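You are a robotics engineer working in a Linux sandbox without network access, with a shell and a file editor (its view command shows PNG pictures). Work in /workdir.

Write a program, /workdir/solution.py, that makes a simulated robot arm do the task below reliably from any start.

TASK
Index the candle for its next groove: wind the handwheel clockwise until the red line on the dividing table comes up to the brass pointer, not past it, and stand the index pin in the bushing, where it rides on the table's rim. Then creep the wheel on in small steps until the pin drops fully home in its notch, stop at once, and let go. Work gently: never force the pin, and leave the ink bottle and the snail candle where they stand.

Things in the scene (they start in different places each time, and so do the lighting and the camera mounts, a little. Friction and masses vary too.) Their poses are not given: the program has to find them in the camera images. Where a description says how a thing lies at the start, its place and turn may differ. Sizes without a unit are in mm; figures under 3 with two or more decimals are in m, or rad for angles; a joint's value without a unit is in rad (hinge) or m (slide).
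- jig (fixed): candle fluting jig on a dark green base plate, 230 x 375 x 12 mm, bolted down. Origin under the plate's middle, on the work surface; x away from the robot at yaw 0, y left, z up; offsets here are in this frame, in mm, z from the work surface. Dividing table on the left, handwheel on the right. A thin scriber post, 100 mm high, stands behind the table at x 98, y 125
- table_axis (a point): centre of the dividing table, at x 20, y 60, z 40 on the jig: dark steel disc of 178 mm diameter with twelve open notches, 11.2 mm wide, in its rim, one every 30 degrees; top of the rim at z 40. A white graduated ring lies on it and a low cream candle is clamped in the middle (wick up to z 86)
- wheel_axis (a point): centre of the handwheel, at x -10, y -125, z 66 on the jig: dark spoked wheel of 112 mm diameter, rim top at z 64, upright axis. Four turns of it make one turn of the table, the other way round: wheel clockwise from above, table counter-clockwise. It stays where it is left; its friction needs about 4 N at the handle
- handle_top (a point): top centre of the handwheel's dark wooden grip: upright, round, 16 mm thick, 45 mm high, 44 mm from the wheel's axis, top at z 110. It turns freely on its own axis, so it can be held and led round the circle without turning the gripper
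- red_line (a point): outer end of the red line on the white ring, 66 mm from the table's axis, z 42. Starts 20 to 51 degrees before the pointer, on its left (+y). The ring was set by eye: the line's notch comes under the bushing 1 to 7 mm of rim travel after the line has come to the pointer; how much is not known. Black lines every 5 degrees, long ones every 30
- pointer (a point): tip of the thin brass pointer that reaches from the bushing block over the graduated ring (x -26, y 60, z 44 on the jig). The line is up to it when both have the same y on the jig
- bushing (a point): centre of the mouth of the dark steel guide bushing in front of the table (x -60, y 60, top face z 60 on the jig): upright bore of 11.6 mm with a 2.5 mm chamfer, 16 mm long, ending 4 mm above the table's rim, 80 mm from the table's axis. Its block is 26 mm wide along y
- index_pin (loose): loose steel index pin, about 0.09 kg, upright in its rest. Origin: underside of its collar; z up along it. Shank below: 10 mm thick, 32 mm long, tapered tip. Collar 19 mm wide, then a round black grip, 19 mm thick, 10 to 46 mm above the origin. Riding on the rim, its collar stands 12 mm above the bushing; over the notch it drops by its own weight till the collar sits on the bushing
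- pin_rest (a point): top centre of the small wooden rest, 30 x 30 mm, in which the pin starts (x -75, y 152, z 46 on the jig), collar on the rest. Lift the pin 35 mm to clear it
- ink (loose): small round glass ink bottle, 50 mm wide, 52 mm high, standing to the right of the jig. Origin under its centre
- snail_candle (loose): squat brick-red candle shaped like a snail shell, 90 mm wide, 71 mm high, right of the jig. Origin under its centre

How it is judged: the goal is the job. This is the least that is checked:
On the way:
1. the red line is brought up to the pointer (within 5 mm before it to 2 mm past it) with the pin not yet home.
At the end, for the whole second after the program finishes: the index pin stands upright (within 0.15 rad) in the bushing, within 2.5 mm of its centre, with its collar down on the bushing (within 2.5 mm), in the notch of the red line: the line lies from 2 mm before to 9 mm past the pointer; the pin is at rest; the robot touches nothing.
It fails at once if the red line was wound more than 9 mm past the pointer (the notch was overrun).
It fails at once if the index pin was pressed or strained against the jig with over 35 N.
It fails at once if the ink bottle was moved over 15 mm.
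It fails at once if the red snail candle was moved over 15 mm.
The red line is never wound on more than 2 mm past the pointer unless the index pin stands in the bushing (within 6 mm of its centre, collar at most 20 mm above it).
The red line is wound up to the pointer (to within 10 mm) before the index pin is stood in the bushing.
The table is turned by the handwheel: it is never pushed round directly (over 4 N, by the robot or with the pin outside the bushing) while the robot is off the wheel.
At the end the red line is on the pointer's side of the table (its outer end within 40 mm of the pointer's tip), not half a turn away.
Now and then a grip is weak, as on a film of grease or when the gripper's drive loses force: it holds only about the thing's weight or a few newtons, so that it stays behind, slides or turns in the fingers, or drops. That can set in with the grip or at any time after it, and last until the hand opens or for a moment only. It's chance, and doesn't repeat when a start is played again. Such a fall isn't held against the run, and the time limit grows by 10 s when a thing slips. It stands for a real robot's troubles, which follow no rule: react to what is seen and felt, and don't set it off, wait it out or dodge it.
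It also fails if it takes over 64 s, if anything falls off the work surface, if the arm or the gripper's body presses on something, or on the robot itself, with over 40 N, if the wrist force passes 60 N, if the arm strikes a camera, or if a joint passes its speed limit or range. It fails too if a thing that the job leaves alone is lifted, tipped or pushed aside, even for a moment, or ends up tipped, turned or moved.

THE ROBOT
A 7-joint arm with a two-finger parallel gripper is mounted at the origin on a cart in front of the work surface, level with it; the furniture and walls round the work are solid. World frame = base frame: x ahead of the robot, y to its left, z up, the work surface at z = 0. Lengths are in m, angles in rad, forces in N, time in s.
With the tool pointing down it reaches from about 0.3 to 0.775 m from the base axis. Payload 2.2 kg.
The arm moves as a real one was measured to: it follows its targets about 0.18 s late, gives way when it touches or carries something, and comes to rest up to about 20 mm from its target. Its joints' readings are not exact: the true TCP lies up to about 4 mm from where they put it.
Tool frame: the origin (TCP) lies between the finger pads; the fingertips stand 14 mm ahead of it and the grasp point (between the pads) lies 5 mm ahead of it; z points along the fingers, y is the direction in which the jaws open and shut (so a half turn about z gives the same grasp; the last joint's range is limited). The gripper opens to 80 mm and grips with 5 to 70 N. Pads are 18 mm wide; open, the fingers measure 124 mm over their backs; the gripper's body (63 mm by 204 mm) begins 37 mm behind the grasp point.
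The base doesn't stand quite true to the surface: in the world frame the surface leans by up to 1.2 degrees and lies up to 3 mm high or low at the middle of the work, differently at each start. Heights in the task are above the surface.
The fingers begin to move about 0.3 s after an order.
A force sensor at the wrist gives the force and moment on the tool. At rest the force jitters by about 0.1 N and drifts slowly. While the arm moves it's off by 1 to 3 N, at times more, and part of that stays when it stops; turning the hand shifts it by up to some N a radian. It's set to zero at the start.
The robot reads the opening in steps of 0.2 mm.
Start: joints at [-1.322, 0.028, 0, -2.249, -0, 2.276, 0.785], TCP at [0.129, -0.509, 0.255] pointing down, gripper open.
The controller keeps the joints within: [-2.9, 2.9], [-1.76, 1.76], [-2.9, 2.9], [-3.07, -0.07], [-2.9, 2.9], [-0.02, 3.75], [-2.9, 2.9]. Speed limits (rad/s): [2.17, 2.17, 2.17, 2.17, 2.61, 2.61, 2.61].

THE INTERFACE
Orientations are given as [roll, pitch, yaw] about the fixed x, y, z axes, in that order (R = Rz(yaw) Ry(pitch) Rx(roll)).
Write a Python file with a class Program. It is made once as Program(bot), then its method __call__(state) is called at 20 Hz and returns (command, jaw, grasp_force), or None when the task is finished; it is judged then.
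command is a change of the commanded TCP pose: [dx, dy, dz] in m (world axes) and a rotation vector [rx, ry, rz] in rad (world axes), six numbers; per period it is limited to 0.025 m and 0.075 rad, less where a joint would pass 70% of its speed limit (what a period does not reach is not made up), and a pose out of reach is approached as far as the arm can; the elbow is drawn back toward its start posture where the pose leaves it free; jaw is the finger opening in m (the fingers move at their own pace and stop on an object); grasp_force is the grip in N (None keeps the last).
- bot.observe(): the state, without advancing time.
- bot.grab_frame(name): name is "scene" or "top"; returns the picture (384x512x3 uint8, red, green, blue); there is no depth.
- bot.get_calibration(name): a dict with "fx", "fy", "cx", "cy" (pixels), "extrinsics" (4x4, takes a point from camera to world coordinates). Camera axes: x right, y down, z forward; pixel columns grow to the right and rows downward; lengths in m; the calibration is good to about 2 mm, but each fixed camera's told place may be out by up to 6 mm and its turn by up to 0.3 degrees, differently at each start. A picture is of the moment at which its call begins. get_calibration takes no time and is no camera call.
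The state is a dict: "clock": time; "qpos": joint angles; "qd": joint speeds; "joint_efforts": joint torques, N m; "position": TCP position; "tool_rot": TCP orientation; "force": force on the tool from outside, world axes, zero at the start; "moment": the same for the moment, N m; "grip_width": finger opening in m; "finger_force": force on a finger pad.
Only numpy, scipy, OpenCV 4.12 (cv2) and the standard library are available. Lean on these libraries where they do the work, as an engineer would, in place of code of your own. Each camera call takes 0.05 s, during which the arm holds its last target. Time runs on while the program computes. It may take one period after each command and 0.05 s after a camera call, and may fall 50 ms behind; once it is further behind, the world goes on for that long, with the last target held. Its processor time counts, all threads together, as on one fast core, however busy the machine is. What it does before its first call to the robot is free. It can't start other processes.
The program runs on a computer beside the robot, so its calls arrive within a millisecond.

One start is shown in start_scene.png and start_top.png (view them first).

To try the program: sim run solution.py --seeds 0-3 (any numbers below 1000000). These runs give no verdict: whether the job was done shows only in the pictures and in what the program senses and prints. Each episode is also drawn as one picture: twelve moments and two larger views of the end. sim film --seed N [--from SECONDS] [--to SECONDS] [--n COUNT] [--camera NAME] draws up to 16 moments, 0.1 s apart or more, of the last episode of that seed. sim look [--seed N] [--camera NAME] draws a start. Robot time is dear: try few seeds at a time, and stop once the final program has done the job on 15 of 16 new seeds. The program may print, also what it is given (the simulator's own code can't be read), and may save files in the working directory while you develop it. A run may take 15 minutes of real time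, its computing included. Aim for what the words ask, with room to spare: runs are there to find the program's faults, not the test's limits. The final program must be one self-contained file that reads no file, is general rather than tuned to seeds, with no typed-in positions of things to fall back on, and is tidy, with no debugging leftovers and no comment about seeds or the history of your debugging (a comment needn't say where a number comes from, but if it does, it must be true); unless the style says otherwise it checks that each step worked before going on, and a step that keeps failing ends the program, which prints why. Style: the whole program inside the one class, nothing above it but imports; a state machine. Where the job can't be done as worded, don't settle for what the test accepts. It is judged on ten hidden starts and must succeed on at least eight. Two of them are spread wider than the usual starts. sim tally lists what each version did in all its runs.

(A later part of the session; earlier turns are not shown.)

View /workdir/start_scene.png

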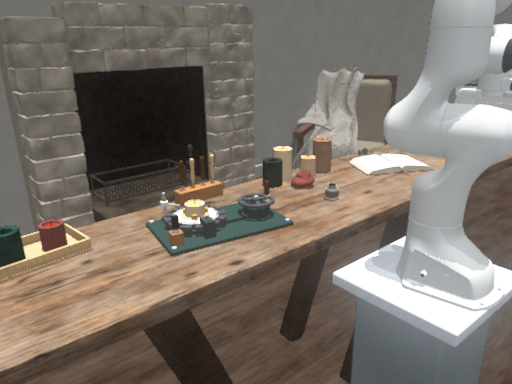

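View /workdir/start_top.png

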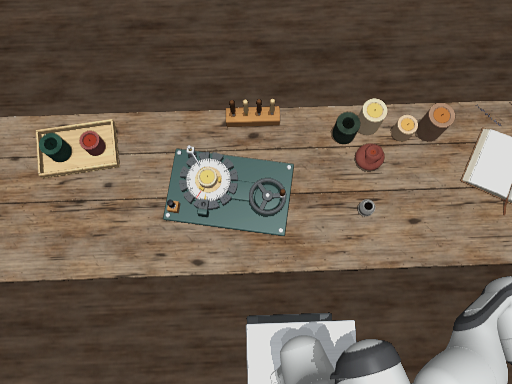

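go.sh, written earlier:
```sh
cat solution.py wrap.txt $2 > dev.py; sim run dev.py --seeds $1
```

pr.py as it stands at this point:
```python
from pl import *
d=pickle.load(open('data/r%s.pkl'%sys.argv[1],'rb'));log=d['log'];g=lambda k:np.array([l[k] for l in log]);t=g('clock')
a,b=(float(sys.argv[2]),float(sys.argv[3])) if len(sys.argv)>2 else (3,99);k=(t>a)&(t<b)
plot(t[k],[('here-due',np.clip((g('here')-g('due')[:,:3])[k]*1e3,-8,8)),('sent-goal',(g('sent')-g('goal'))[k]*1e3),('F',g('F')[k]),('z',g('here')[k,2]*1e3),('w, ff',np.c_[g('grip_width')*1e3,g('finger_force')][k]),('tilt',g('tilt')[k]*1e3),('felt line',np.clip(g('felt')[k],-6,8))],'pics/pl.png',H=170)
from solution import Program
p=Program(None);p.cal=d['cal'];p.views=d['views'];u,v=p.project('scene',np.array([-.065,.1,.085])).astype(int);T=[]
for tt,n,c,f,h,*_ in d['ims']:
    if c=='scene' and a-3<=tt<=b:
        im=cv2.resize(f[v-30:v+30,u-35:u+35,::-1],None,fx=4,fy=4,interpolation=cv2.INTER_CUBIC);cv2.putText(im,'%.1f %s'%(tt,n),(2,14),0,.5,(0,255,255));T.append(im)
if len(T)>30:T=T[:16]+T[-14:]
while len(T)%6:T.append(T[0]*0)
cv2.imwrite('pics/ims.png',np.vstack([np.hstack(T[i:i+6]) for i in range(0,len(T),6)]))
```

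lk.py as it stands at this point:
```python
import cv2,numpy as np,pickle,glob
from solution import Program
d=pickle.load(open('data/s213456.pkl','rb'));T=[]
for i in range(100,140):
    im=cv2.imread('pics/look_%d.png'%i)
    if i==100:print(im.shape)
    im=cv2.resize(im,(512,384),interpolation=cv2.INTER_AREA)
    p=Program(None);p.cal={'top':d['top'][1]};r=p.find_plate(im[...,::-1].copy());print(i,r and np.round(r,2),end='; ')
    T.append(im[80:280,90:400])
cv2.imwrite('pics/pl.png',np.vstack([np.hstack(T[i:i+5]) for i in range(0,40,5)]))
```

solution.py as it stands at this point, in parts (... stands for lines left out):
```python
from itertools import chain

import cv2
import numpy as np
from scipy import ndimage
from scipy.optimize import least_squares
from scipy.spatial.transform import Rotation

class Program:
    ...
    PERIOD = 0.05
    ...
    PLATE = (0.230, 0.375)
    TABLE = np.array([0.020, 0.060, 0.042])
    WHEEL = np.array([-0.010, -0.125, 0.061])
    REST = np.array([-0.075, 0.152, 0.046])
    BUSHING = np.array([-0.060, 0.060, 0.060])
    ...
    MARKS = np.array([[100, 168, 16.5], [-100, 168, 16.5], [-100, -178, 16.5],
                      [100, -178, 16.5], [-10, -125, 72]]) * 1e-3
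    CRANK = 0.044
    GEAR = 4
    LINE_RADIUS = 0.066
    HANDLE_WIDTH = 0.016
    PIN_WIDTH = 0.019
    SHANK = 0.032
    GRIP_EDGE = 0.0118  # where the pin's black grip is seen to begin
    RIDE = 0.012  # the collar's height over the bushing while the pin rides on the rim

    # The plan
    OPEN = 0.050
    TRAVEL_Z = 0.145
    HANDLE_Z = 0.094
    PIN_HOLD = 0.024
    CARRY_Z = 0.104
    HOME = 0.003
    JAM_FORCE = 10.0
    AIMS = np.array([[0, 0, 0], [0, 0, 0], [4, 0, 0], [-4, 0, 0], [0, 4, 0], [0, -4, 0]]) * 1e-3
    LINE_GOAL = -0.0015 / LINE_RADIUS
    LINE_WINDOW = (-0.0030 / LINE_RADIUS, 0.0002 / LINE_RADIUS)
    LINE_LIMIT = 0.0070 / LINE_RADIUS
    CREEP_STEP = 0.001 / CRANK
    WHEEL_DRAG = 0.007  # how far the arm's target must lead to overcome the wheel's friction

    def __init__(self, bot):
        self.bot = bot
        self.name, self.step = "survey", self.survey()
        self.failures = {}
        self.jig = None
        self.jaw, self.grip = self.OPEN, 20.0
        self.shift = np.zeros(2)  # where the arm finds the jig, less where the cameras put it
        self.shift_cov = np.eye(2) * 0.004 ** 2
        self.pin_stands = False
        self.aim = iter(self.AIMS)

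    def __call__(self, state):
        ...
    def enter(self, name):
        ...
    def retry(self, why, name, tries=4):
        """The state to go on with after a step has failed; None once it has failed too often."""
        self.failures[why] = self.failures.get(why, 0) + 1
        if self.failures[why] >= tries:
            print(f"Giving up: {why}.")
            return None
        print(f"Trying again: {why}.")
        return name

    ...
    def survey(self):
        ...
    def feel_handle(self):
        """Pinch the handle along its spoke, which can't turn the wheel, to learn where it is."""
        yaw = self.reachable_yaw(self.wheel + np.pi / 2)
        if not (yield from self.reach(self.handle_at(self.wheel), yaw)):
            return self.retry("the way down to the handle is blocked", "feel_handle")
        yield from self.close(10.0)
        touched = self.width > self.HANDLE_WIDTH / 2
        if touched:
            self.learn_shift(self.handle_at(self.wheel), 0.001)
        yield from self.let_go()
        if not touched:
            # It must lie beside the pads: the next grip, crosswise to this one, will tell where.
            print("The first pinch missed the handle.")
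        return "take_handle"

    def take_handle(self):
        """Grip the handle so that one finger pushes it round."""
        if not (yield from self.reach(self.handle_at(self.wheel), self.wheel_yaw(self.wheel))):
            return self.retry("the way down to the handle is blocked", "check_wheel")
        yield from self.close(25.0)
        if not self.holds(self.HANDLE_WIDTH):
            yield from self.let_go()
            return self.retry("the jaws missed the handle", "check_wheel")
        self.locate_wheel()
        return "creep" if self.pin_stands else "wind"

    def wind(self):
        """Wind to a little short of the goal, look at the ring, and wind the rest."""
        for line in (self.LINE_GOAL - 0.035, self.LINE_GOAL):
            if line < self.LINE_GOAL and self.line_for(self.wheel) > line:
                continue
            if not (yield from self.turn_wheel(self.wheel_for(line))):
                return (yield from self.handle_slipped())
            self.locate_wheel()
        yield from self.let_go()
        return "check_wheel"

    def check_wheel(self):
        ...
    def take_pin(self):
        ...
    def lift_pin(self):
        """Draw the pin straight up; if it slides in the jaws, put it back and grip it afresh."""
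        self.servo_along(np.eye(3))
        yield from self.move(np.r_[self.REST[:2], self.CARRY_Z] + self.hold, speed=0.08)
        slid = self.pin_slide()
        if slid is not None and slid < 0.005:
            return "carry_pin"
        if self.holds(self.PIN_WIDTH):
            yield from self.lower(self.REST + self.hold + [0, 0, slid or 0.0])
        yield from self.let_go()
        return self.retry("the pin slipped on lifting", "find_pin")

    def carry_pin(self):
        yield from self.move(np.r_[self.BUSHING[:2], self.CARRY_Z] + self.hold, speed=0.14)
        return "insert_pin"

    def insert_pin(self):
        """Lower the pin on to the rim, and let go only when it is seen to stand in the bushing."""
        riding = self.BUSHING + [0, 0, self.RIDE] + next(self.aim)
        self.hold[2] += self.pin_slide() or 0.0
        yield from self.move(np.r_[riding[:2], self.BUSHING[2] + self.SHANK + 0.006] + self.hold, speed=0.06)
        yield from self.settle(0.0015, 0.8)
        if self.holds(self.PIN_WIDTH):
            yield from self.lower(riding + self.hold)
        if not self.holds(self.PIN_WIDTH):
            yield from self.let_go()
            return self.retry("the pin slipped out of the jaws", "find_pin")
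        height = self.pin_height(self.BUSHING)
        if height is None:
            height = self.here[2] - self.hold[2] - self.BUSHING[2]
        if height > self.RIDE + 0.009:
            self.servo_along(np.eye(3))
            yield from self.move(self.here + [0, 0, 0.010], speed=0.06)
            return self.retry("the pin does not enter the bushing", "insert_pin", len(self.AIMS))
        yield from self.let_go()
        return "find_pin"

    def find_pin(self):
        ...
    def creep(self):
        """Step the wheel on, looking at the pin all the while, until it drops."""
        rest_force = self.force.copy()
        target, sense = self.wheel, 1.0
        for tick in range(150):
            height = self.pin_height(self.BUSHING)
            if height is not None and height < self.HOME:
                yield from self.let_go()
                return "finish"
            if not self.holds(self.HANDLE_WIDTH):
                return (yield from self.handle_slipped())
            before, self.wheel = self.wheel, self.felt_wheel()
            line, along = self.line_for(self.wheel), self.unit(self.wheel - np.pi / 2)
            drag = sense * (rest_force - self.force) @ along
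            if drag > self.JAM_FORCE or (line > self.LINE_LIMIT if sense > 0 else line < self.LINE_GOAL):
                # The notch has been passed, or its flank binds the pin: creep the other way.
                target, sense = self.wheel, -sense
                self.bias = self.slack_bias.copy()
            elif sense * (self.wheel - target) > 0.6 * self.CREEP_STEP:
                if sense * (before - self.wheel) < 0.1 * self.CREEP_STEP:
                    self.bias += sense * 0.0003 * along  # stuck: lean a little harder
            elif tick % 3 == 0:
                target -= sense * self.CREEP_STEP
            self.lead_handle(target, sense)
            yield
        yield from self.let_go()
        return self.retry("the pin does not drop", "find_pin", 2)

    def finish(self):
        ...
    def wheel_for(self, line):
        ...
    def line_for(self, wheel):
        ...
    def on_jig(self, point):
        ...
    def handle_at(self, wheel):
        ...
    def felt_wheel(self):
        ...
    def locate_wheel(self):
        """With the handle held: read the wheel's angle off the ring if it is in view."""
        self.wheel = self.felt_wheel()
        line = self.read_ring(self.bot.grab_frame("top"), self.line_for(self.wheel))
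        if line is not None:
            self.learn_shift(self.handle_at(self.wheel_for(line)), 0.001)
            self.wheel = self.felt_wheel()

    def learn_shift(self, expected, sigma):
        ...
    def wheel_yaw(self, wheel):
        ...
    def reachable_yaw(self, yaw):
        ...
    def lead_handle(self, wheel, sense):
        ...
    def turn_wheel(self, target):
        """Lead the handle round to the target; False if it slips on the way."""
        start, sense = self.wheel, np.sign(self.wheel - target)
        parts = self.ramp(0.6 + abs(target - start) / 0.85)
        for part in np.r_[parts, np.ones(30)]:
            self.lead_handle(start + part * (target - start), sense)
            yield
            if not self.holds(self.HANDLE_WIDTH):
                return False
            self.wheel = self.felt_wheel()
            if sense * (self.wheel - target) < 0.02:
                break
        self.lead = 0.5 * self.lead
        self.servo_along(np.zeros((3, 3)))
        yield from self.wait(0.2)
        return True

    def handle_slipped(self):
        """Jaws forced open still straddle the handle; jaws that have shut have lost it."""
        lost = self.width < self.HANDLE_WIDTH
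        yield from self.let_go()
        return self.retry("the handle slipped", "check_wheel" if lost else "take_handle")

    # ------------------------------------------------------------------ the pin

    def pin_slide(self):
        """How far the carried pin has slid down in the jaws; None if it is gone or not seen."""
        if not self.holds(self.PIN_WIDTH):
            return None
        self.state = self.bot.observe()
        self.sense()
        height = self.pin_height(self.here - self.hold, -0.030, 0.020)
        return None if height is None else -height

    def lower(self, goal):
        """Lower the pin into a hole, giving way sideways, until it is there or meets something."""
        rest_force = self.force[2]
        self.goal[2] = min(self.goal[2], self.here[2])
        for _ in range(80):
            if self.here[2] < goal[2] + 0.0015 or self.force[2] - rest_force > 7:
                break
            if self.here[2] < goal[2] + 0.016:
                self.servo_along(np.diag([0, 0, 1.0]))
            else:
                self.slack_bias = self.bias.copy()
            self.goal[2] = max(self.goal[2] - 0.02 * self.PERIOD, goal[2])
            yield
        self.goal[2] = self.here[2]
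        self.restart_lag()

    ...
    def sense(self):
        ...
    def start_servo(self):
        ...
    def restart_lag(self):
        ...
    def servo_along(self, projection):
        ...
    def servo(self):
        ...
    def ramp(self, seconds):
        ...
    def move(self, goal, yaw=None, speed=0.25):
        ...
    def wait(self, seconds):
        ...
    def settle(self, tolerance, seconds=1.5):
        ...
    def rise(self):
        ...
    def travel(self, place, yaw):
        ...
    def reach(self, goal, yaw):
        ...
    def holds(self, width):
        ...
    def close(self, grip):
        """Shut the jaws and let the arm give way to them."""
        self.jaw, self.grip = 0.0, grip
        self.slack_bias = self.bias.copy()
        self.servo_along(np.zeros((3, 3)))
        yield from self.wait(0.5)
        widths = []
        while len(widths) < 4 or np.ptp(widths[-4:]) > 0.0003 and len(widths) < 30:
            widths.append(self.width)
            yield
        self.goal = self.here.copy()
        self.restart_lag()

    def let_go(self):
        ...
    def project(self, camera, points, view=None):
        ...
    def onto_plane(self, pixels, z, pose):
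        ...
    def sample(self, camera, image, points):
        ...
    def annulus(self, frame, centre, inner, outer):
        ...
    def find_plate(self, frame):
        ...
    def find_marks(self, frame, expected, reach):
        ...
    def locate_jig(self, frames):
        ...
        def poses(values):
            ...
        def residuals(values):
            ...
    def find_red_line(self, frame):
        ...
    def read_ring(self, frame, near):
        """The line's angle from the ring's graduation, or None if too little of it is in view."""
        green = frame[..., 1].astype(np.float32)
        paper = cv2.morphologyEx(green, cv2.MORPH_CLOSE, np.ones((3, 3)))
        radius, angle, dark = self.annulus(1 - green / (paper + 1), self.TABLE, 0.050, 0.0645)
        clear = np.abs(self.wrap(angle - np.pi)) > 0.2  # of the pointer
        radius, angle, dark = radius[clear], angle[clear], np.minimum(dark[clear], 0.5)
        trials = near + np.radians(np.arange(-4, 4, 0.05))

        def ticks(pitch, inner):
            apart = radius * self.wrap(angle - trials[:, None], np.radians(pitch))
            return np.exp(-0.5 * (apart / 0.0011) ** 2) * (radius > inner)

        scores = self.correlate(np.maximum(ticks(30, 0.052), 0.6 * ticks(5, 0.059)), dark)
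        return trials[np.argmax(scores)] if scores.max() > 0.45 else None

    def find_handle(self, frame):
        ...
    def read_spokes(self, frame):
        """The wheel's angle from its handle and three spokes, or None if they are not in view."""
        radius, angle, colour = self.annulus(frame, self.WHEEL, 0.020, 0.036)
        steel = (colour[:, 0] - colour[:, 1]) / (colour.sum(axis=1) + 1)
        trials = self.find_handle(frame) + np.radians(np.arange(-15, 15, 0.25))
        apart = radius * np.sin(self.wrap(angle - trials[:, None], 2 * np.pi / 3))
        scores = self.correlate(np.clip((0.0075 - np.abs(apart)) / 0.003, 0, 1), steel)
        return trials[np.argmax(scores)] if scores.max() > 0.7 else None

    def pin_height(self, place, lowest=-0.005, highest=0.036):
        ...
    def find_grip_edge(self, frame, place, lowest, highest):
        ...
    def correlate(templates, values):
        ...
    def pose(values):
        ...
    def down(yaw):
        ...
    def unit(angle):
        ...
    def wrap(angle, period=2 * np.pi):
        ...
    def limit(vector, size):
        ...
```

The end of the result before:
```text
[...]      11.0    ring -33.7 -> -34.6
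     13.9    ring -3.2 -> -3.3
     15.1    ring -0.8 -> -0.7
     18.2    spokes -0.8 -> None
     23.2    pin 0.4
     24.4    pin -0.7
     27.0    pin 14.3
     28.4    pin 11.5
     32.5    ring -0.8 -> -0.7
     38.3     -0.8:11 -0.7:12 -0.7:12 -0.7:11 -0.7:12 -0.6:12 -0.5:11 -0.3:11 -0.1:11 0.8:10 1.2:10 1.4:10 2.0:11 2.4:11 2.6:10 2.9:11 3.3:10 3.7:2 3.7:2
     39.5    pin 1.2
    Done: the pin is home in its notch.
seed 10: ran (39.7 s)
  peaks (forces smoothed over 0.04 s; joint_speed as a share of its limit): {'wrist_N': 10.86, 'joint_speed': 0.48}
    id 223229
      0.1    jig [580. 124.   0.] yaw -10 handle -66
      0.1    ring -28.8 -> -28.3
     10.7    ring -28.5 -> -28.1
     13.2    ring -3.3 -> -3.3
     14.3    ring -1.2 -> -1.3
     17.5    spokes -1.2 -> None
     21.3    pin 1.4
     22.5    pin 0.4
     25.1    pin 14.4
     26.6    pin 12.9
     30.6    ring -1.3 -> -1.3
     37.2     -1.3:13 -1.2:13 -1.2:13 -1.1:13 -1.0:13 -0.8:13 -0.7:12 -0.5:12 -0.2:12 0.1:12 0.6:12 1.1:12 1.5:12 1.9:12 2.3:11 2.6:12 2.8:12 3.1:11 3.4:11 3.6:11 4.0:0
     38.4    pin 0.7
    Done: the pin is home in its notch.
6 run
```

```bash
cd /workdir; ls pics | tr '\n' ' '; python3 - <<'E'
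import pickle,cv2,numpy as np
from solution import Program
T=[]
for i in(198992,207882,223229,199679):
    d=pickle.load(open('data/r%d.pkl'%i,'rb'));p=Program(None);p.cal=d['cal'];p.views=d['views']
    f=[x[3] for x in d['ims'] if x[1]=='check_wheel'][0];u,v=p.project('top',p.WHEEL).astype(int)
    print(np.degrees(p.find_handle(f)));T.append(cv2.resize(f[v-40:v+40,u-50:u+30,::-1],None,fx=5,fy=5,interpolation=0))
cv2.imwrite('pics/ims.png',np.hstack(T))
E
sed -i "s|for i in range(100,140):|for i,fn in enumerate(sorted(glob.glob('pics/look_*'),key=lambda f:int(f[10:-4]))[-40:],100):|; s|cv2.imread('pics/look_%d.png'%i)|cv2.imread(fn)|" lk.py; python3 lk.py
```

View /workdir/pics/ims.png

View /workdir/pics/pl.png

```text
film_20_0.png film_21_0.png film_25_1.png film_25_2.png film_25_3.png film_25_4.png film_31_10.png film_31_5.png film_31_6.png film_31_7.png film_31_8.png film_31_9.png ims.png look_1.png look_10.png look_11.png look_12.png look_13.png look_14.png look_15.png look_16.png look_17.png look_18.png look_19.png look_2.png look_20.png look_21.png look_22.png look_23.png look_24.png look_25.png look_26.png look_27.png look_28.png look_29.png look_3.png look_30.png look_31.png look_32.png look_33.png look_34.png look_35.png look_36.png look_37.png look_38.png look_39.png look_4.png look_40.png look_41.png look_5.png look_6.png look_7.png look_8.png look_9.png mean.png pl.png pl2.png scenes.png tops.png -163.0
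-163.0
-159.0
-159.0
(384, 512, 3)
100 [ 0.54  0.21 -0.15]; 101 [0.56 0.31 0.11]; 102 [ 0.54  0.21 -0.13]; 103 [0.46 0.17 0.22]; 104 [ 0.55  0.27 -0.27]; 105 [0.54 0.19 0.07]; 106 [ 0.52  0.16 -0.  ]; 107 [0.47 0.15 0.1 ]; 108 [ 0.61  0.11 -0.15]; 109 [ 0.45  0.28 -0.07]; 110 [ 0.55  0.24 -0.01]; 111 [0.53 0.24 0.06]; 112 [ 0.47  0.17 -0.28]; 113 [0.58 0.17 0.05]; 114 [0.51 0.11 0.11]; 115 [0.58 0.1  0.15]; 116 [0.56 0.2  0.28]; 117 [ 0.51  0.21 -0.18]; 118 [ 0.6   0.21 -0.14]; 119 [ 0.51  0.28 -0.11]; 120 [ 0.57  0.21 -0.05]; 121 [0.5  0.27 0.18]; 122 [0.53 0.17 0.33]; 123 [0.47 0.13 0.08]; 124 [0.5  0.21 0.08]; 125 [ 0.5   0.08 -0.17]; 126 [0.56 0.23 0.38]; 127 [0.61 0.08 0.25]; 128 [0.54 0.11 0.03]; 129 [0.55 0.28 0.28]; 130 [0.54 0.2  0.09]; 131 [ 0.62  0.28 -0.2 ]; 132 [0.57 0.2  0.29]; 133 [0.52 0.27 0.11]; 134 [0.48 0.2  0.09]; 135 [0.51 0.21 0.28]; 136 [ 0.48  0.23 -0.1 ]; 137 [0.58 0.2  0.11]; 138 [0.52 0.26 0.3 ]; 139 [ 0.55  0.31 -0.29];
```

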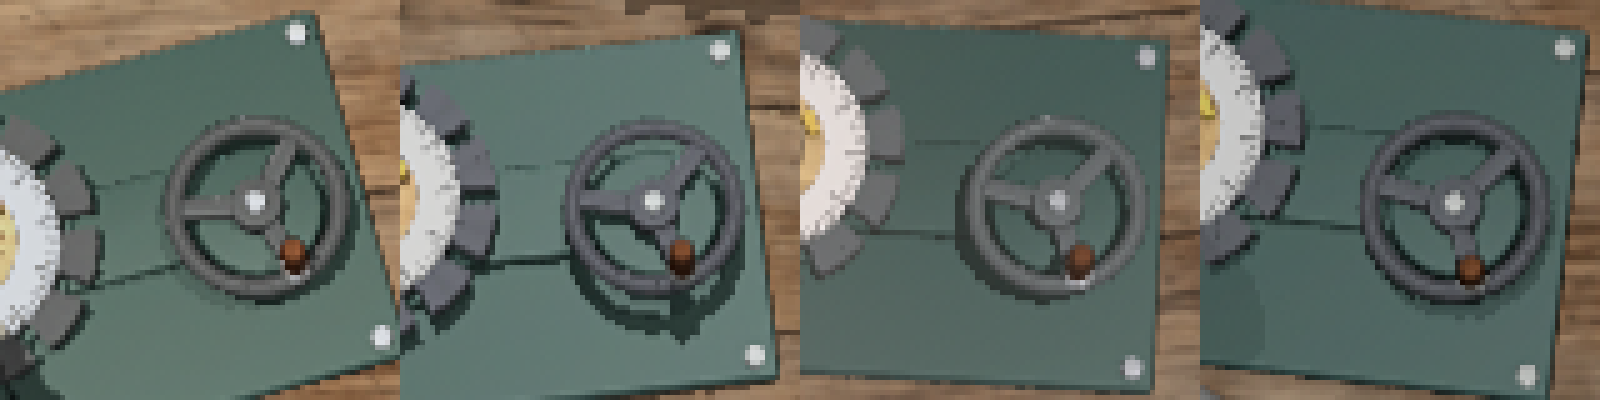

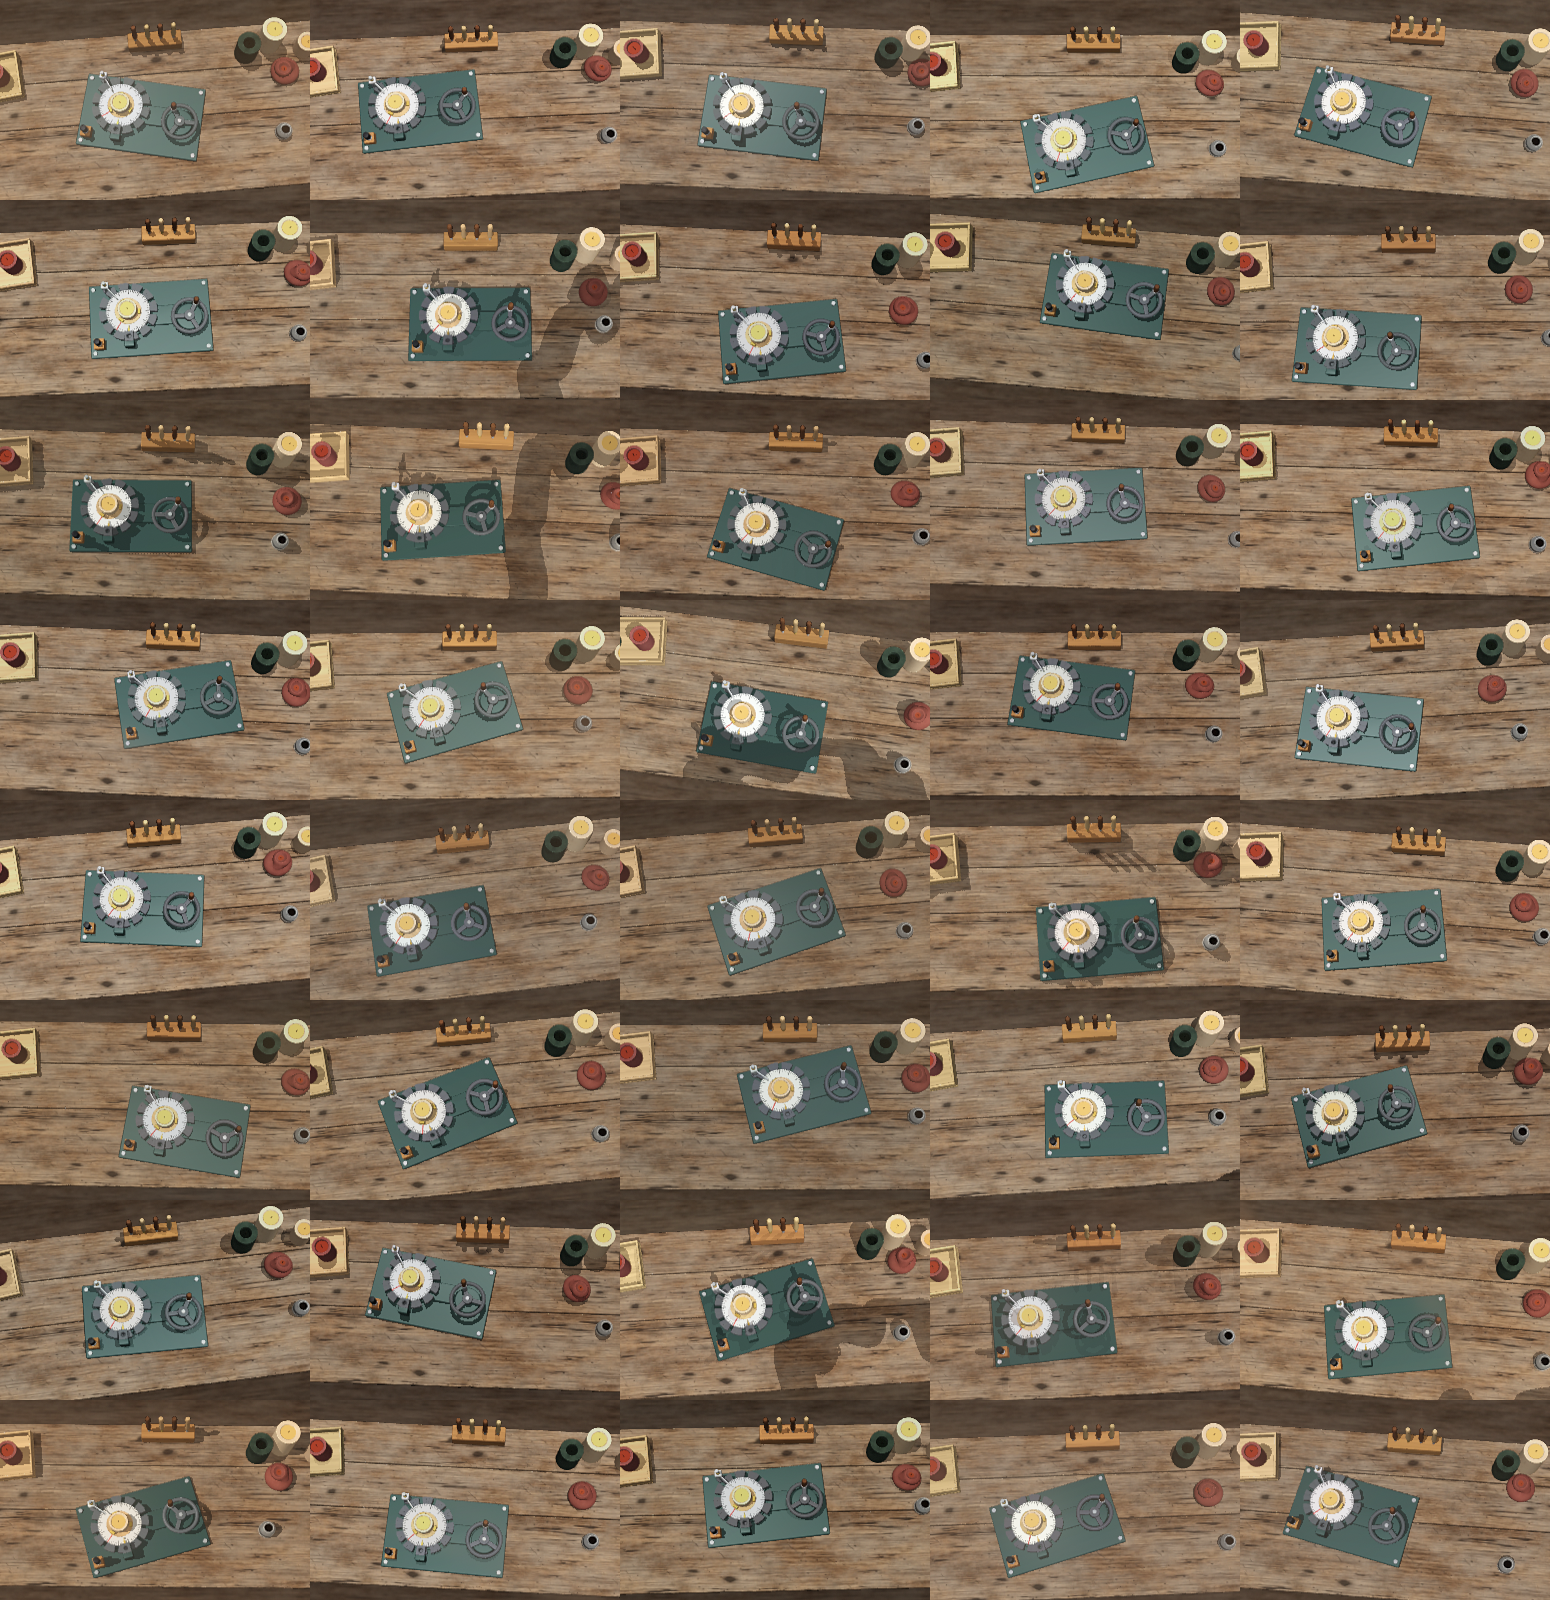

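```bash
cd /workdir; python3 - <<'E'
s=open('solution.py').read()
s=s.replace('''        trials = self.find_handle(frame) + np.radians(np.arange(-15, 15, 0.25))
''','''        clear = ndimage.minimum_filter(steel, 1) < 0.025  # of the brown handle
        radius, angle, steel = radius[clear], angle[clear], steel[clear]
        trials = self.find_handle(frame) + np.radians(np.arange(-15, 15, 0.25))
''').replace("ndimage.minimum_filter(steel, 1) < 0.025","steel < np.percentile(steel, 80) + 0.015")
open('solution.py','w').write(s)
E
python3 - <<'E'
import pickle,glob,numpy as np
from solution import Program
class P(Program):
    def correlate(s,a,b):
        r=Program.correlate(a,b);s.sc=r.max();return r
for fn in sorted(glob.glob('data/r*.pkl')):
    d=pickle.load(open(fn,'rb'));p=P(None);p.cal=d['cal'];p.views=d['views'];o=[]
    for x in d['ims']:
        if x[2]=='top' and x[1] in('survey','check_wheel'):
            r=p.read_spokes(x[3]);o.append((r and round(np.degrees(r),1),round(p.sc,2)))
    L=d['log'];ff=np.array([l['finger_force'] for l in L]);w=np.array([l['grip_width'] for l in L]);n=np.array([l['name'] for l in L])
    print(fn,np.array(o).ravel(),{str(k):(round(float(np.percentile(ff[(n==k)&(w<.02)],8)),1),round(float(w[(n==k)&(ff>0)].min()*1e3),1)) for k in('wind','lift_pin','carry_pin','insert_pin','creep') if (n==k).any()})
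d=pickle.load(open('data/r193472.pkl','rb'))
for l in d['log']:
    if 22.2<l['clock']<24:print(round(l['clock'],2),l['name'],(l['here']*1e3).round(1),round(l['grip_width']*1e3,1),round(l['finger_force'],1),l['F'].round(1))
E
```

```text
data/r183373.pkl [ -49.8     0.92 -162.8     0.92] {'wind': (25.0, 15.7), 'lift_pin': (40.0, 18.2), 'carry_pin': (40.0, 18.2), 'insert_pin': (40.0, 18.2), 'creep': (25.0, 15.7)}
data/r189889.pkl [ -37.5     0.93 -163.5     0.93] {'wind': (25.0, 15.9), 'lift_pin': (40.0, 18.2), 'carry_pin': (40.0, 18.2), 'insert_pin': (40.0, 18.2), 'creep': (25.0, 15.9)}
data/r193472.pkl [  28.      0.93 -160.      0.94] {'wind': (25.0, 15.9), 'lift_pin': (0.0, 17.7), 'carry_pin': (40.0, 18.2), 'insert_pin': (40.0, 18.2), 'creep': (25.0, 15.9)}
data/r198992.pkl [ -53.2     0.9  -162.5     0.89] {'wind': (25.0, 15.7), 'lift_pin': (40.0, 18.2), 'carry_pin': (40.0, 18.2), 'insert_pin': (40.0, 18.2), 'creep': (25.0, 15.7)}
data/r199679.pkl [  31.7     0.94 -159.5     0.94] {'wind': (25.0, 15.9), 'lift_pin': (40.0, 18.2), 'carry_pin': (40.0, 18.2), 'insert_pin': (40.0, 18.2), 'creep': (25.0, 15.9)}
data/r207882.pkl [ -46.5     0.84 -164.      0.84] {'wind': (25.0, 15.7), 'lift_pin': (40.0, 18.2), 'carry_pin': (40.0, 18.2), 'insert_pin': (40.0, 18.2), 'creep': (25.0, 15.7)}
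data/r213456.pkl [16.2   0.94] {'wind': (25.0, 15.9), 'carry_pin': (40.0, 18.2), 'insert_pin': (40.0, 18.2), 'creep': (25.0, 15.9)}
data/r219398.pkl [ -77.2     0.95 -167.8     0.94] {'wind': (25.0, 15.7), 'lift_pin': (40.0, 18.2), 'carry_pin': (40.0, 18.2), 'insert_pin': (40.0, 18.2), 'creep': (25.0, 15.7)}
data/r223229.pkl [ -66.2     0.92 -160.2     0.91] {'wind': (25.0, 15.9), 'lift_pin': (40.0, 18.2), 'carry_pin': (40.0, 18.2), 'insert_pin': (40.0, 18.2), 'creep': (25.0, 15.9)}
data/r232903.pkl [  28.5     0.94 -161.2     0.94] {'wind': (25.0, 15.9), 'lift_pin': (40.0, 18.2), 'carry_pin': (40.0, 18.2), 'insert_pin': (40.0, 18.2), 'creep': (25.0, 15.9)}
data/r238144.pkl [ -68.      0.94 -167.      0.93] {'wind': (25.0, 15.9), 'lift_pin': (40.0, 18.2), 'carry_pin': (40.0, 18.2), 'insert_pin': (40.0, 18.2), 'creep': (25.0, 15.9)}
22.25 take_pin [-72.8 149.   67.9] 24.3 0.0 [-0.2  1.1  0.1]
22.3 take_pin [-72.8 149.   67.9] 19.3 0.0 [-0.4  0.9 -0. ]
22.35 take_pin [-72.7 148.9  67.9] 18.2 40.0 [-0.5  0.9  0.2]
22.4 take_pin [-72.7 148.9  67.9] 18.2 40.0 [-0.4  0.9  0. ]
22.45 take_pin [-72.7 148.9  67.9] 18.2 40.0 [-0.4  0.9  0.1]
22.5 take_pin [-72.7 148.9  67.9] 18.2 40.0 [-0.4  0.7  0. ]
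22.55 lift_pin [-72.6 148.9  67.9] 18.6 15.0 [-0.4  0.5  0.3]
22.6 lift_pin [-72.6 148.8  67.9] 18.6 12.4 [-0.5  0.6  0.2]
22.65 lift_pin [-72.6 148.8  67.9] 18.6 12.1 [-0.5  0.5  0.3]
22.7 lift_pin [-72.6 148.8  67.9] 18.6 12.0 [-0.5  0.7  0.4]
22.75 lift_pin [-72.6 148.8  67.9] 18.6 12.0 [-0.5  0.6  0.4]
22.8 lift_pin [-72.6 148.8  67.9] 18.6 12.0 [-0.5  0.5  0.2]
22.85 lift_pin [-72.5 148.8  68. ] 18.6 12.0 [-0.4  0.6 -0.8]
22.9 lift_pin [-72.4 148.8  68.1] 18.6 12.0 [-0.4  0.4 -1.2]
22.95 lift_pin [-72.2 148.9  68.7] 18.6 12.0 [-0.4  0.3 -1.7]
23.0 lift_pin [-71.7 149.2  69.9] 18.6 12.0 [-1.  -1.1 -1.3]
23.05 lift_pin [-70.9 149.5  71.9] 18.6 12.0 [-1.1 -1.9 -1.8]
23.1 lift_pin [-70.1 149.5  74.6] 18.6 12.0 [-0.8 -1.7 -1.6]
23.15 lift_pin [-69.3 149.5  78.3] 18.6 12.0 [-0.6 -1.7 -1. ]
23.2 lift_pin [-68.6 149.6  82.8] 18.6 12.0 [-0.1 -1.4 -1.4]
23.25 lift_pin [-68.2 149.8  88. ] 18.6 12.0 [-0.  -1.  -1.4]
23.3 lift_pin [-68.  150.5  93.8] 18.4 12.0 [-0.6  0.2 -0.8]
23.35 lift_pin [-68.  151.6 100. ] 17.7 12.0 [0.  1.2 0.1]
23.4 lift_pin [-68.3 152.7 106.2] 8.6 0.0 [-0.3  1.8  0.2]
23.45 lift_pin [-68.8 153.8 112.1] 3.0 0.0 [-0.1  1.3  1.1]
23.5 lift_pin [-69.4 154.5 117.2] 1.1 0.0 [-0.6  1.3  1.2]
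23.55 lift_pin [-70.  154.6 121.3] 0.5 0.0 [-0.2  1.5  0.6]
23.6 lift_pin [-70.5 154.1 124.3] 0.5 0.0 [-0.1  1.5  0.9]
23.65 lift_pin [-71.  153.4 126.2] 0.5 0.0 [-0.1  1.6  0.4]
23.7 lift_pin [-71.6 152.7 127.3] 0.5 0.0 [-0.3  1.4  0.6]
23.75 lift_pin [-72.  152.  127.6] 0.5 0.0 [-0.2  1.5  0.4]
23.8 lift_pin [-72.4 151.4 127.5] 0.5 0.0 [-0.5  1.   0.6]
23.85 lift_pin [-72.6 151.  127.3] 0.5 0.0 [-0.   1.   0.1]
23.9 lift_pin [-72.9 150.7 127.2] 0.5 0.0 [-0.5  1.4  0.5]
23.95 lift_pin [-73.1 150.4 127.2] 0.5 0.0 [-0.4  1.3  0.4]
```

```bash
cd /workdir; python3 - <<'E'
s=open('solution.py').read()
def rep(a,b):
    global s
    assert s.count(a)==1,(s.count(a),a)
    s=s.replace(a,b)
rep("        self.aim = iter(self.AIMS)\n","")
rep("        self.failures = {}\n","        self.failures = Counter()\n")
rep("self.failures[why] = self.failures.get(why, 0) + 1","self.failures[why] += 1")
rep("from itertools import chain\n","from collections import Counter\nfrom itertools import chain\n")
rep('''        touched = self.width > self.HANDLE_WIDTH / 2
        if touched:
            self.learn_shift(self.handle_at(self.wheel), 0.001)
        yield from self.let_go()
        if not touched:
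            # It must lie beside the pads: the next grip, crosswise to this one, will tell where.
            print("The first pinch missed the handle.")
        return "take_handle"
''','''        found = self.holds(self.HANDLE_WIDTH)
        if found:
            self.learn_shift(self.handle_at(self.wheel), 0.001)
        yield from self.let_go()
        if found:
            return "take_handle"
        # It lies beside the pads: search to one side, then to the other.
        why = "the handle is not where it was seen"
        self.shift += 0.011 * (-2) ** self.failures[why] * self.unit(self.wheel + np.pi / 2)[:2]
        return self.retry(why, "feel_handle", 3)
''')
rep('''        self.locate_wheel()
        return "creep" if''','''        if not self.locate_wheel():
            # The arm is softer than the wheel's friction, so the grip has hardly turned the wheel.
            self.learn_shift(self.handle_at(self.wheel), 0.0015)
        return "creep" if''')
rep('''        """With the handle held: read the wheel's angle off the ring if it is in view."""
        self.wheel = self.felt_wheel()
        line = self.read_ring(self.bot.grab_frame("top"), self.line_for(self.wheel))
        if line is not None:
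            self.learn_shift(self.handle_at(self.wheel_for(line)), 0.001)
            self.wheel = self.felt_wheel()
''','''        """With the handle held: read the wheel's angle off the ring; False if that is hidden."""
        line = self.read_ring(self.bot.grab_frame("top"), self.line_for(self.felt_wheel()))
        if line is None:
            return False
        self.learn_shift(self.handle_at(self.wheel_for(line)), 0.001)
        self.wheel = self.felt_wheel()
        return True
''')
rep('''        yield from self.wait(0.2)
        return True
''','''        yield from self.wait(0.2)
        self.wheel = self.felt_wheel()
        return True
''')
rep('''        yield from self.move(np.r_[self.REST[:2], self.CARRY_Z] + self.hold, speed=0.08)
        slid = self.pin_slide()
        if slid is not None and slid < 0.005:
            return "carry_pin"
        if self.holds(self.PIN_WIDTH):
            yield from self.lower(self.REST + self.hold + [0, 0, slid or 0.0])
''','''        for _ in self.move(np.r_[self.REST[:2], self.CARRY_Z] + self.hold, speed=0.07):
            if self.grip_is_weak():
                break
            yield
        slid = self.pin_slide()
        if slid is not None and slid < 0.005 and not self.grip_is_weak():
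            return "carry_pin"
        if self.holds(self.PIN_WIDTH):
            yield from self.lower(self.REST + self.hold + [0, 0, slid or 0.0])
''')
rep('''        yield from self.move(np.r_[self.BUSHING[:2], self.CARRY_Z] + self.hold, speed=0.14)
''','''        yield from self.keep_hold(self.move(np.r_[self.BUSHING[:2], self.CARRY_Z] + self.hold, speed=0.14))
''')
rep('''        riding = self.BUSHING + [0, 0, self.RIDE] + next(self.aim)
        self.hold[2] += self.pin_slide() or 0.0
        yield from self.move(np.r_[riding[:2], self.BUSHING[2] + self.SHANK + 0.006] + self.hold, speed=0.06)
        yield from self.settle(0.0015, 0.8)
        if self.holds(self.PIN_WIDTH):
            yield from self.lower(riding + self.hold)
''','''        missed = "the pin does not enter the bushing"
        aim = self.BUSHING + self.AIMS[self.failures[missed]]
        self.hold[2] += self.pin_slide() or 0.0
        above = aim + self.hold + [0, 0, self.SHANK + 0.006]
        yield from self.keep_hold(chain(self.move(above, speed=0.06), self.settle(0.0015, 0.8)))
        if self.holds(self.PIN_WIDTH):
            yield from self.keep_hold(self.lower(aim + self.hold + [0, 0, self.RIDE]))
''')
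rep('self.retry("the pin does not enter the bushing", "insert_pin"','self.retry(missed, "insert_pin"')
rep('''        self.state = self.bot.observe()
        self.sense()
''','')
rep('''    def pin_slide(self):''','''    def grip_is_weak(self):
        return self.state["finger_force"] < 0.6 * self.grip

    def keep_hold(self, motion):
        """Carry out a motion with the pin, squeezing harder if the grip is felt to fade."""
        for _ in motion:
            if self.grip_is_weak():
                self.grip = 70.0
            yield

    def pin_slide(self):''')
rep('''        rest_force = self.force.copy()
        target, sense''','''        target, sense''')
rep("(rest_force - self.force) @ along","(self.idle_force - self.force) @ along")
rep("        self.slack_bias = self.bias.copy()\n        self.servo_along(np.zeros((3, 3)))\n        yield from self.wait(0.5)","        self.idle_force, self.slack_bias = self.force.copy(), self.bias.copy()\n        self.servo_along(np.zeros((3, 3)))\n        yield from self.wait(0.5)")
rep("np.arange(-4, 4, 0.05)","np.arange(-7, 7, 0.1)")
rep("while len(widths) < 4 or np.ptp(widths[-4:]) > 0.0003 and len(widths) < 30:","while len(widths) < 4 or (np.ptp(widths[-4:]) > 0.0003 and len(widths) < 30):")
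rep('''    PIN_HOLD = 0.024
    CARRY_Z = 0.104
    HOME = 0.003
    JAM_FORCE = 10.0
    AIMS = np.array([[0, 0, 0], [0, 0, 0], [4, 0, 0], [-4, 0, 0], [0, 4, 0], [0, -4, 0]]) * 1e-3
''','''    PIN_HOLD = 0.024  # grasp point over the pin's origin
    CARRY_Z = 0.104  # the pin's origin while it is carried
    AIMS = np.array([[0, 0, 0], [5, 0, 0], [-5, 0, 0], [0, 5, 0], [0, -5, 0]]) * 1e-3  # tries at the bushing
    HOME = 0.004  # a collar seen lower than this over the bushing has dropped
    JAM_FORCE = 10.0  # N at the handle, the wheel's friction included
''')
open('solution.py','w').write(s)
E
cat > inj.txt <<'E'

Dev=Program
class Program(Dev):
    """fault injection, chosen by start"""
    def survey(s):
        r=yield from super().survey()
        s.mode={213456:'bush',238144:'hidden',183373:'far',219398:'lose',189889:'notch'}[s.id];print('MODE',s.mode)
        if s.mode=='far': s.shift+=.014*s.unit(s.wheel+np.pi/2)[:2]
        if s.mode=='notch': s.LINE_GOAL=.0018/.066;s.LINE_WINDOW=(-.003/.066,.004/.066)
        return r
    def carry_pin(s):
        if s.mode=='bush': s.hold[0]+=.008
        return (yield from super().carry_pin())
    def read_ring(s,f,n):
        return None if getattr(s,'mode','')=='hidden' else super().read_ring(f,n)
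    def pin_height(s,*a):
        r=super().pin_height(*a)
        if s.mode=='hidden' and s.name=='creep' and r is not None and r<.004:
            s.t0=getattr(s,'t0',s.state['clock'])
            if s.state['clock']<s.t0+4: return None
        return r
    def grip_is_weak(s):
        if s.mode=='far' and s.name=='lift_pin' and not s.failures['the pin slipped on lifting'] and s.here[2]>.115: return True
        return super().grip_is_weak()
    def holds(s,w):
        if s.mode=='lose' and s.name=='wind' and not s.failures['the handle slipped'] and s.line_for(s.wheel)>-.2:
            s.width=0;return False
        return super().holds(w)
E
for r in 0-1 3-3 5-6; do sh go.sh $r inj.txt | grep -v "drawn\|printed"; done
```

```text
seed 0: ran (45.02 s, 0.07 s of it while the program computed)
  peaks (forces smoothed over 0.04 s; joint_speed as a share of its limit): {'wrist_N': 13.15, 'joint_speed': 0.48}
    id 213456
      0.1    jig [580. 143.   1.] yaw -14 handle 16
      0.1    ring -53.0 -> -52.9
    MODE bush
      0.1 feel_handle shift [0. 0.] w 80.6 line -52.9
      7.5 take_handle shift [3.3 1. ] w 46.5 line -52.9
     10.2    ring -52.7 -> -52.6
     10.2 wind shift [3.2 1.2] w 15.9 line -52.6
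     14.4    ring -3.5 -> -3.4
     15.4    ring -0.5 -> -0.5
     16.1 check_wheel shift [3.3 1.1] w 46.3 line -0.5
     18.6    spokes -0.5 -> -0.5
     18.6 take_pin shift [3.3 1.1] w 49.9 line -0.5
     21.5 lift_pin shift [3.3 1.1] w 18.2 line -0.5
     22.9    pin 0.1
     22.9 carry_pin shift [3.3 1.1] w 18.2 line -0.5
     24.1 insert_pin shift [3.3 1.1] w 18.2 line -0.5
     24.1    pin 2.4
     25.9    pin 34.4
    Trying again: the pin does not enter the bushing.
     26.4 insert_pin shift [3.3 1.1] w 18.2 line -0.5
     26.4    pin -0.1
     28.2    pin 35.7
    Trying again: the pin does not enter the bushing.
     28.8 insert_pin shift [3.3 1.1] w 18.2 line -0.5
     28.8    pin 0.4
     32.0    pin 13.7
     32.7 find_pin shift [3.3 1.1] w 43.8 line -0.5
     33.5    pin 11.3
     33.5 take_handle shift [3.3 1.1] w 49.9 line -0.5
     37.6    ring -0.4 -> -0.5
     37.6 creep shift [3.3 1.2] w 15.9 line -0.4
     42.5     -0.4:11 -0.4:11 -0.4:11 -0.4:11 -0.1:11 -0.0:11 0.2:11 0.4:11 1.0:11 1.5:11 1.8:11 2.2:11 2.6:11 2.9:11 3.2:1
     42.5 finish shift [3.3 1.2] w 46.3 line 3.2
     43.6    pin 0.3
    Done: the pin is home in its notch.
seed 1: ran (43.9 s)
  peaks (forces smoothed over 0.04 s; joint_speed as a share of its limit): {'wrist_N': 12.26, 'joint_speed': 0.47}
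    id 238144
      0.1    jig [554. 247.  -2.] yaw 16 handle -68
      0.1    ring -29.4 -> -29.1
    MODE hidden
      0.1 feel_handle shift [0. 0.] w 80.6 line -29.1
      7.8 take_handle shift [ 1.  -2.5] w 46.5 line -29.1
     10.9 wind shift [ 0.3 -2.8] w 15.9 line -29.1
     15.4 check_wheel shift [ 0.3 -2.8] w 46.3 line -1.0
     17.9    spokes -1.0 -> -0.8
     17.9 take_pin shift [ 0.3 -2.8] w 49.9 line -0.8
     21.9 lift_pin shift [ 0.3 -2.8] w 18.2 line -0.8
     23.2    pin 2.3
     23.2 carry_pin shift [ 0.3 -2.8] w 18.2 line -0.8
     24.4 insert_pin shift [ 0.3 -2.8] w 18.2 line -0.8
     24.4    pin 1.2
     27.1    pin 14.0
     27.8 find_pin shift [ 0.3 -2.8] w 43.8 line -0.8
     28.6    pin 11.1
     28.6 take_handle shift [ 0.3 -2.8] w 49.9 line -0.8
     32.5 creep shift [ 0.3 -2.9] w 15.9 line -0.8
     41.4     -0.8:12 -0.8:12 -0.8:11 -0.7:11 -0.7:12 -0.6:12 -0.6:11 -0.4:12 -0.3:11 0.1:11 0.9:11 1.4:12 1.6:11 2.1:11 2.6:2 3.0:1 3.1:1 3.2:1 3.6:2 4.0:1 4.3:1 4.4:2 4.6:1 4.7:1 4.9:1 4.9:2 5.0:1 5.1:2 5.1:2
     41.4 finish shift [ 0.3 -2.9] w 46.3 line 5.1
     42.5    pin 2.1
    Done: the pin is home in its notch.
2 run
seed 3: ran (56.6 s)
  peaks (forces smoothed over 0.04 s; joint_speed as a share of its limit): {'wrist_N': 13.96, 'joint_speed': 0.47}
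    id 183373
      0.1    jig [468. 226.  -0.] yaw 4 handle -50
      0.1    ring -33.1 -> -33.2
    MODE far
      0.1 feel_handle shift [10.7  9. ] w 80.6 line -33.2
    Trying again: the handle is not where it was seen.
      7.8 feel_handle shift [19.1 16.2] w 46.1 line -33.2
    Trying again: the handle is not where it was seen.
     11.1 feel_handle shift [2.3 1.9] w 46.1 line -33.2
     15.6 take_handle shift [2.8 1.3] w 46.3 line -33.2
     18.3    ring -32.9 -> -33.9
     18.3 wind shift [ 0.8 -0.4] w 15.7 line -33.9
     21.1    ring -3.3 -> -3.6
     22.2    ring -1.1 -> -1.4
     22.9 check_wheel shift [0.5 0.4] w 46.3 line -1.2
     25.4    spokes -1.2 -> -1.1
     25.4 take_pin shift [0.5 0.4] w 49.9 line -1.1
     28.8 lift_pin shift [0.5 0.4] w 18.2 line -1.1
     29.8    pin -0.5
    Trying again: the pin slipped on lifting.
     32.9 find_pin shift [0.5 0.4] w 43.8 line -1.1
     33.9    pin None
     33.9    pin -0.6
     33.9 take_pin shift [0.5 0.4] w 49.9 line -1.1
     37.9 lift_pin shift [0.5 0.4] w 18.2 line -1.1
     39.2    pin -0.8
     39.2 carry_pin shift [0.5 0.4] w 18.2 line -1.1
     40.5 insert_pin shift [0.5 0.4] w 18.2 line -1.1
     40.5    pin -0.6
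     43.0    pin 14.7
     43.7 find_pin shift [0.5 0.4] w 43.8 line -1.1
     44.5    pin 12.5
     44.5 take_handle shift [0.5 0.4] w 49.9 line -1.1
     48.4    ring -1.1 -> -1.3
     48.4 creep shift [0.4 0.6] w 15.7 line -1.2
     54.1     -1.2:10 -1.1:12 -1.1:11 -0.9:12 -0.8:11 -0.5:12 -0.4:11 -0.0:11 0.1:10 0.4:10 0.8:10 1.1:10 1.7:10 2.2:10 2.5:10 2.8:10 3.1:9 3.4:1
     54.1 finish shift [0.4 0.6] w 46.1 line 3.4
     55.2    pin -0.4
    Done: the pin is home in its notch.
1 run
seed 5: ran (30.2 s)
  peaks (forces smoothed over 0.04 s; joint_speed as a share of its limit): {'wrist_N': 7.55, 'joint_speed': 0.48}
    id 189889
      0.1    jig [511. 328.   0.] yaw -5 handle -38
      0.1    ring -37.7 -> -37.3
    MODE notch
      0.1 feel_handle shift [0. 0.] w 80.6 line -37.3
      7.9 take_handle shift [ 1.3 -1. ] w 46.5 line -37.3
     11.3    ring -37.1 -> -37.1
     11.3 wind shift [ 1.3 -1. ] w 15.9 line -37.2
     14.6    ring -0.3 -> -0.7
     15.7    ring 2.1 -> 2.0
     16.4 check_wheel shift [ 1.1 -0.4] w 46.3 line 2.1
     18.9    spokes 2.1 -> 2.2
     18.9 take_pin shift [ 1.1 -0.4] w 49.9 line 2.2
     21.9 lift_pin shift [ 1.1 -0.4] w 18.2 line 2.2
     23.2    pin -1.3
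     23.2 carry_pin shift [ 1.1 -0.4] w 18.2 line 2.2
     24.4 insert_pin shift [ 1.1 -0.4] w 18.2 line 2.2
     24.4    pin 0.2
     27.0    pin 15.6
     27.6 find_pin shift [ 1.1 -0.4] w 43.8 line 2.2
     28.5    pin 0.1
     28.5 finish shift [ 1.1 -0.4] w 49.9 line 2.2
     28.9    pin 0.0
    Done: the pin is home in its notch.
seed 6: ran (45.35 s)
  peaks (forces smoothed over 0.04 s; joint_speed as a share of its limit): {'wrist_N': 13.48, 'joint_speed': 0.51}
    id 219398
      0.1    jig [460. 108.   4.] yaw -2 handle -77
      0.1    ring -27.1 -> -26.8
    MODE lose
      0.1 feel_handle shift [0. 0.] w 80.6 line -26.8
      6.8 take_handle shift [ 0.5 -2.1] w 46.5 line -26.8
      9.5    ring -26.4 -> -27.1
      9.5 wind shift [-1.2 -2.5] w 15.7 line -27.1
    Trying again: the handle slipped.
     11.7 check_wheel shift [-1.2 -2.5] w 46.3 line -12.9
     14.3    spokes -12.9 -> -10.8
    Trying again: the red line is not at the pointer.
     14.3 take_handle shift [-1.2 -2.5] w 49.9 line -10.8
     18.4    ring -11.1 -> -11.2
     18.4 wind shift [-1.4 -2.3] w 15.7 line -11.2
     19.9    ring -3.6 -> -3.8
     21.0    ring -0.8 -> -0.8
     21.7 check_wheel shift [-1.4 -2. ] w 46.3 line -0.8
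     24.2    spokes -0.8 -> -0.6
     24.2 take_pin shift [-1.4 -2. ] w 49.9 line -0.6
     28.1 lift_pin shift [-1.4 -2. ] w 18.2 line -0.6
     29.4    pin 0.8
     29.4 carry_pin shift [-1.4 -2. ] w 18.2 line -0.6
     30.6 insert_pin shift [-1.4 -2. ] w 18.2 line -0.6
     30.6    pin 1.4
     33.2    pin 13.2
     33.9 find_pin shift [-1.4 -2. ] w 43.8 line -0.6
     34.8    pin 10.7
     34.8 take_handle shift [-1.4 -2. ] w 49.9 line -0.6
     38.6    ring -0.7 -> -0.6
     38.6 creep shift [-1.4 -2.2] w 15.7 line -0.7
     42.9     -0.7:11 -0.6:11 -0.6:11 -0.5:11 -0.4:12 -0.2:11 -0.1:11 0.5:10 0.6:10 1.0:10 1.4:11 1.8:10 2.1:2
     42.9 finish shift [-1.4 -2.2] w 46.3 line 2.1
     44.0    pin 1.5
    Done: the pin is home in its notch.
2 run
```

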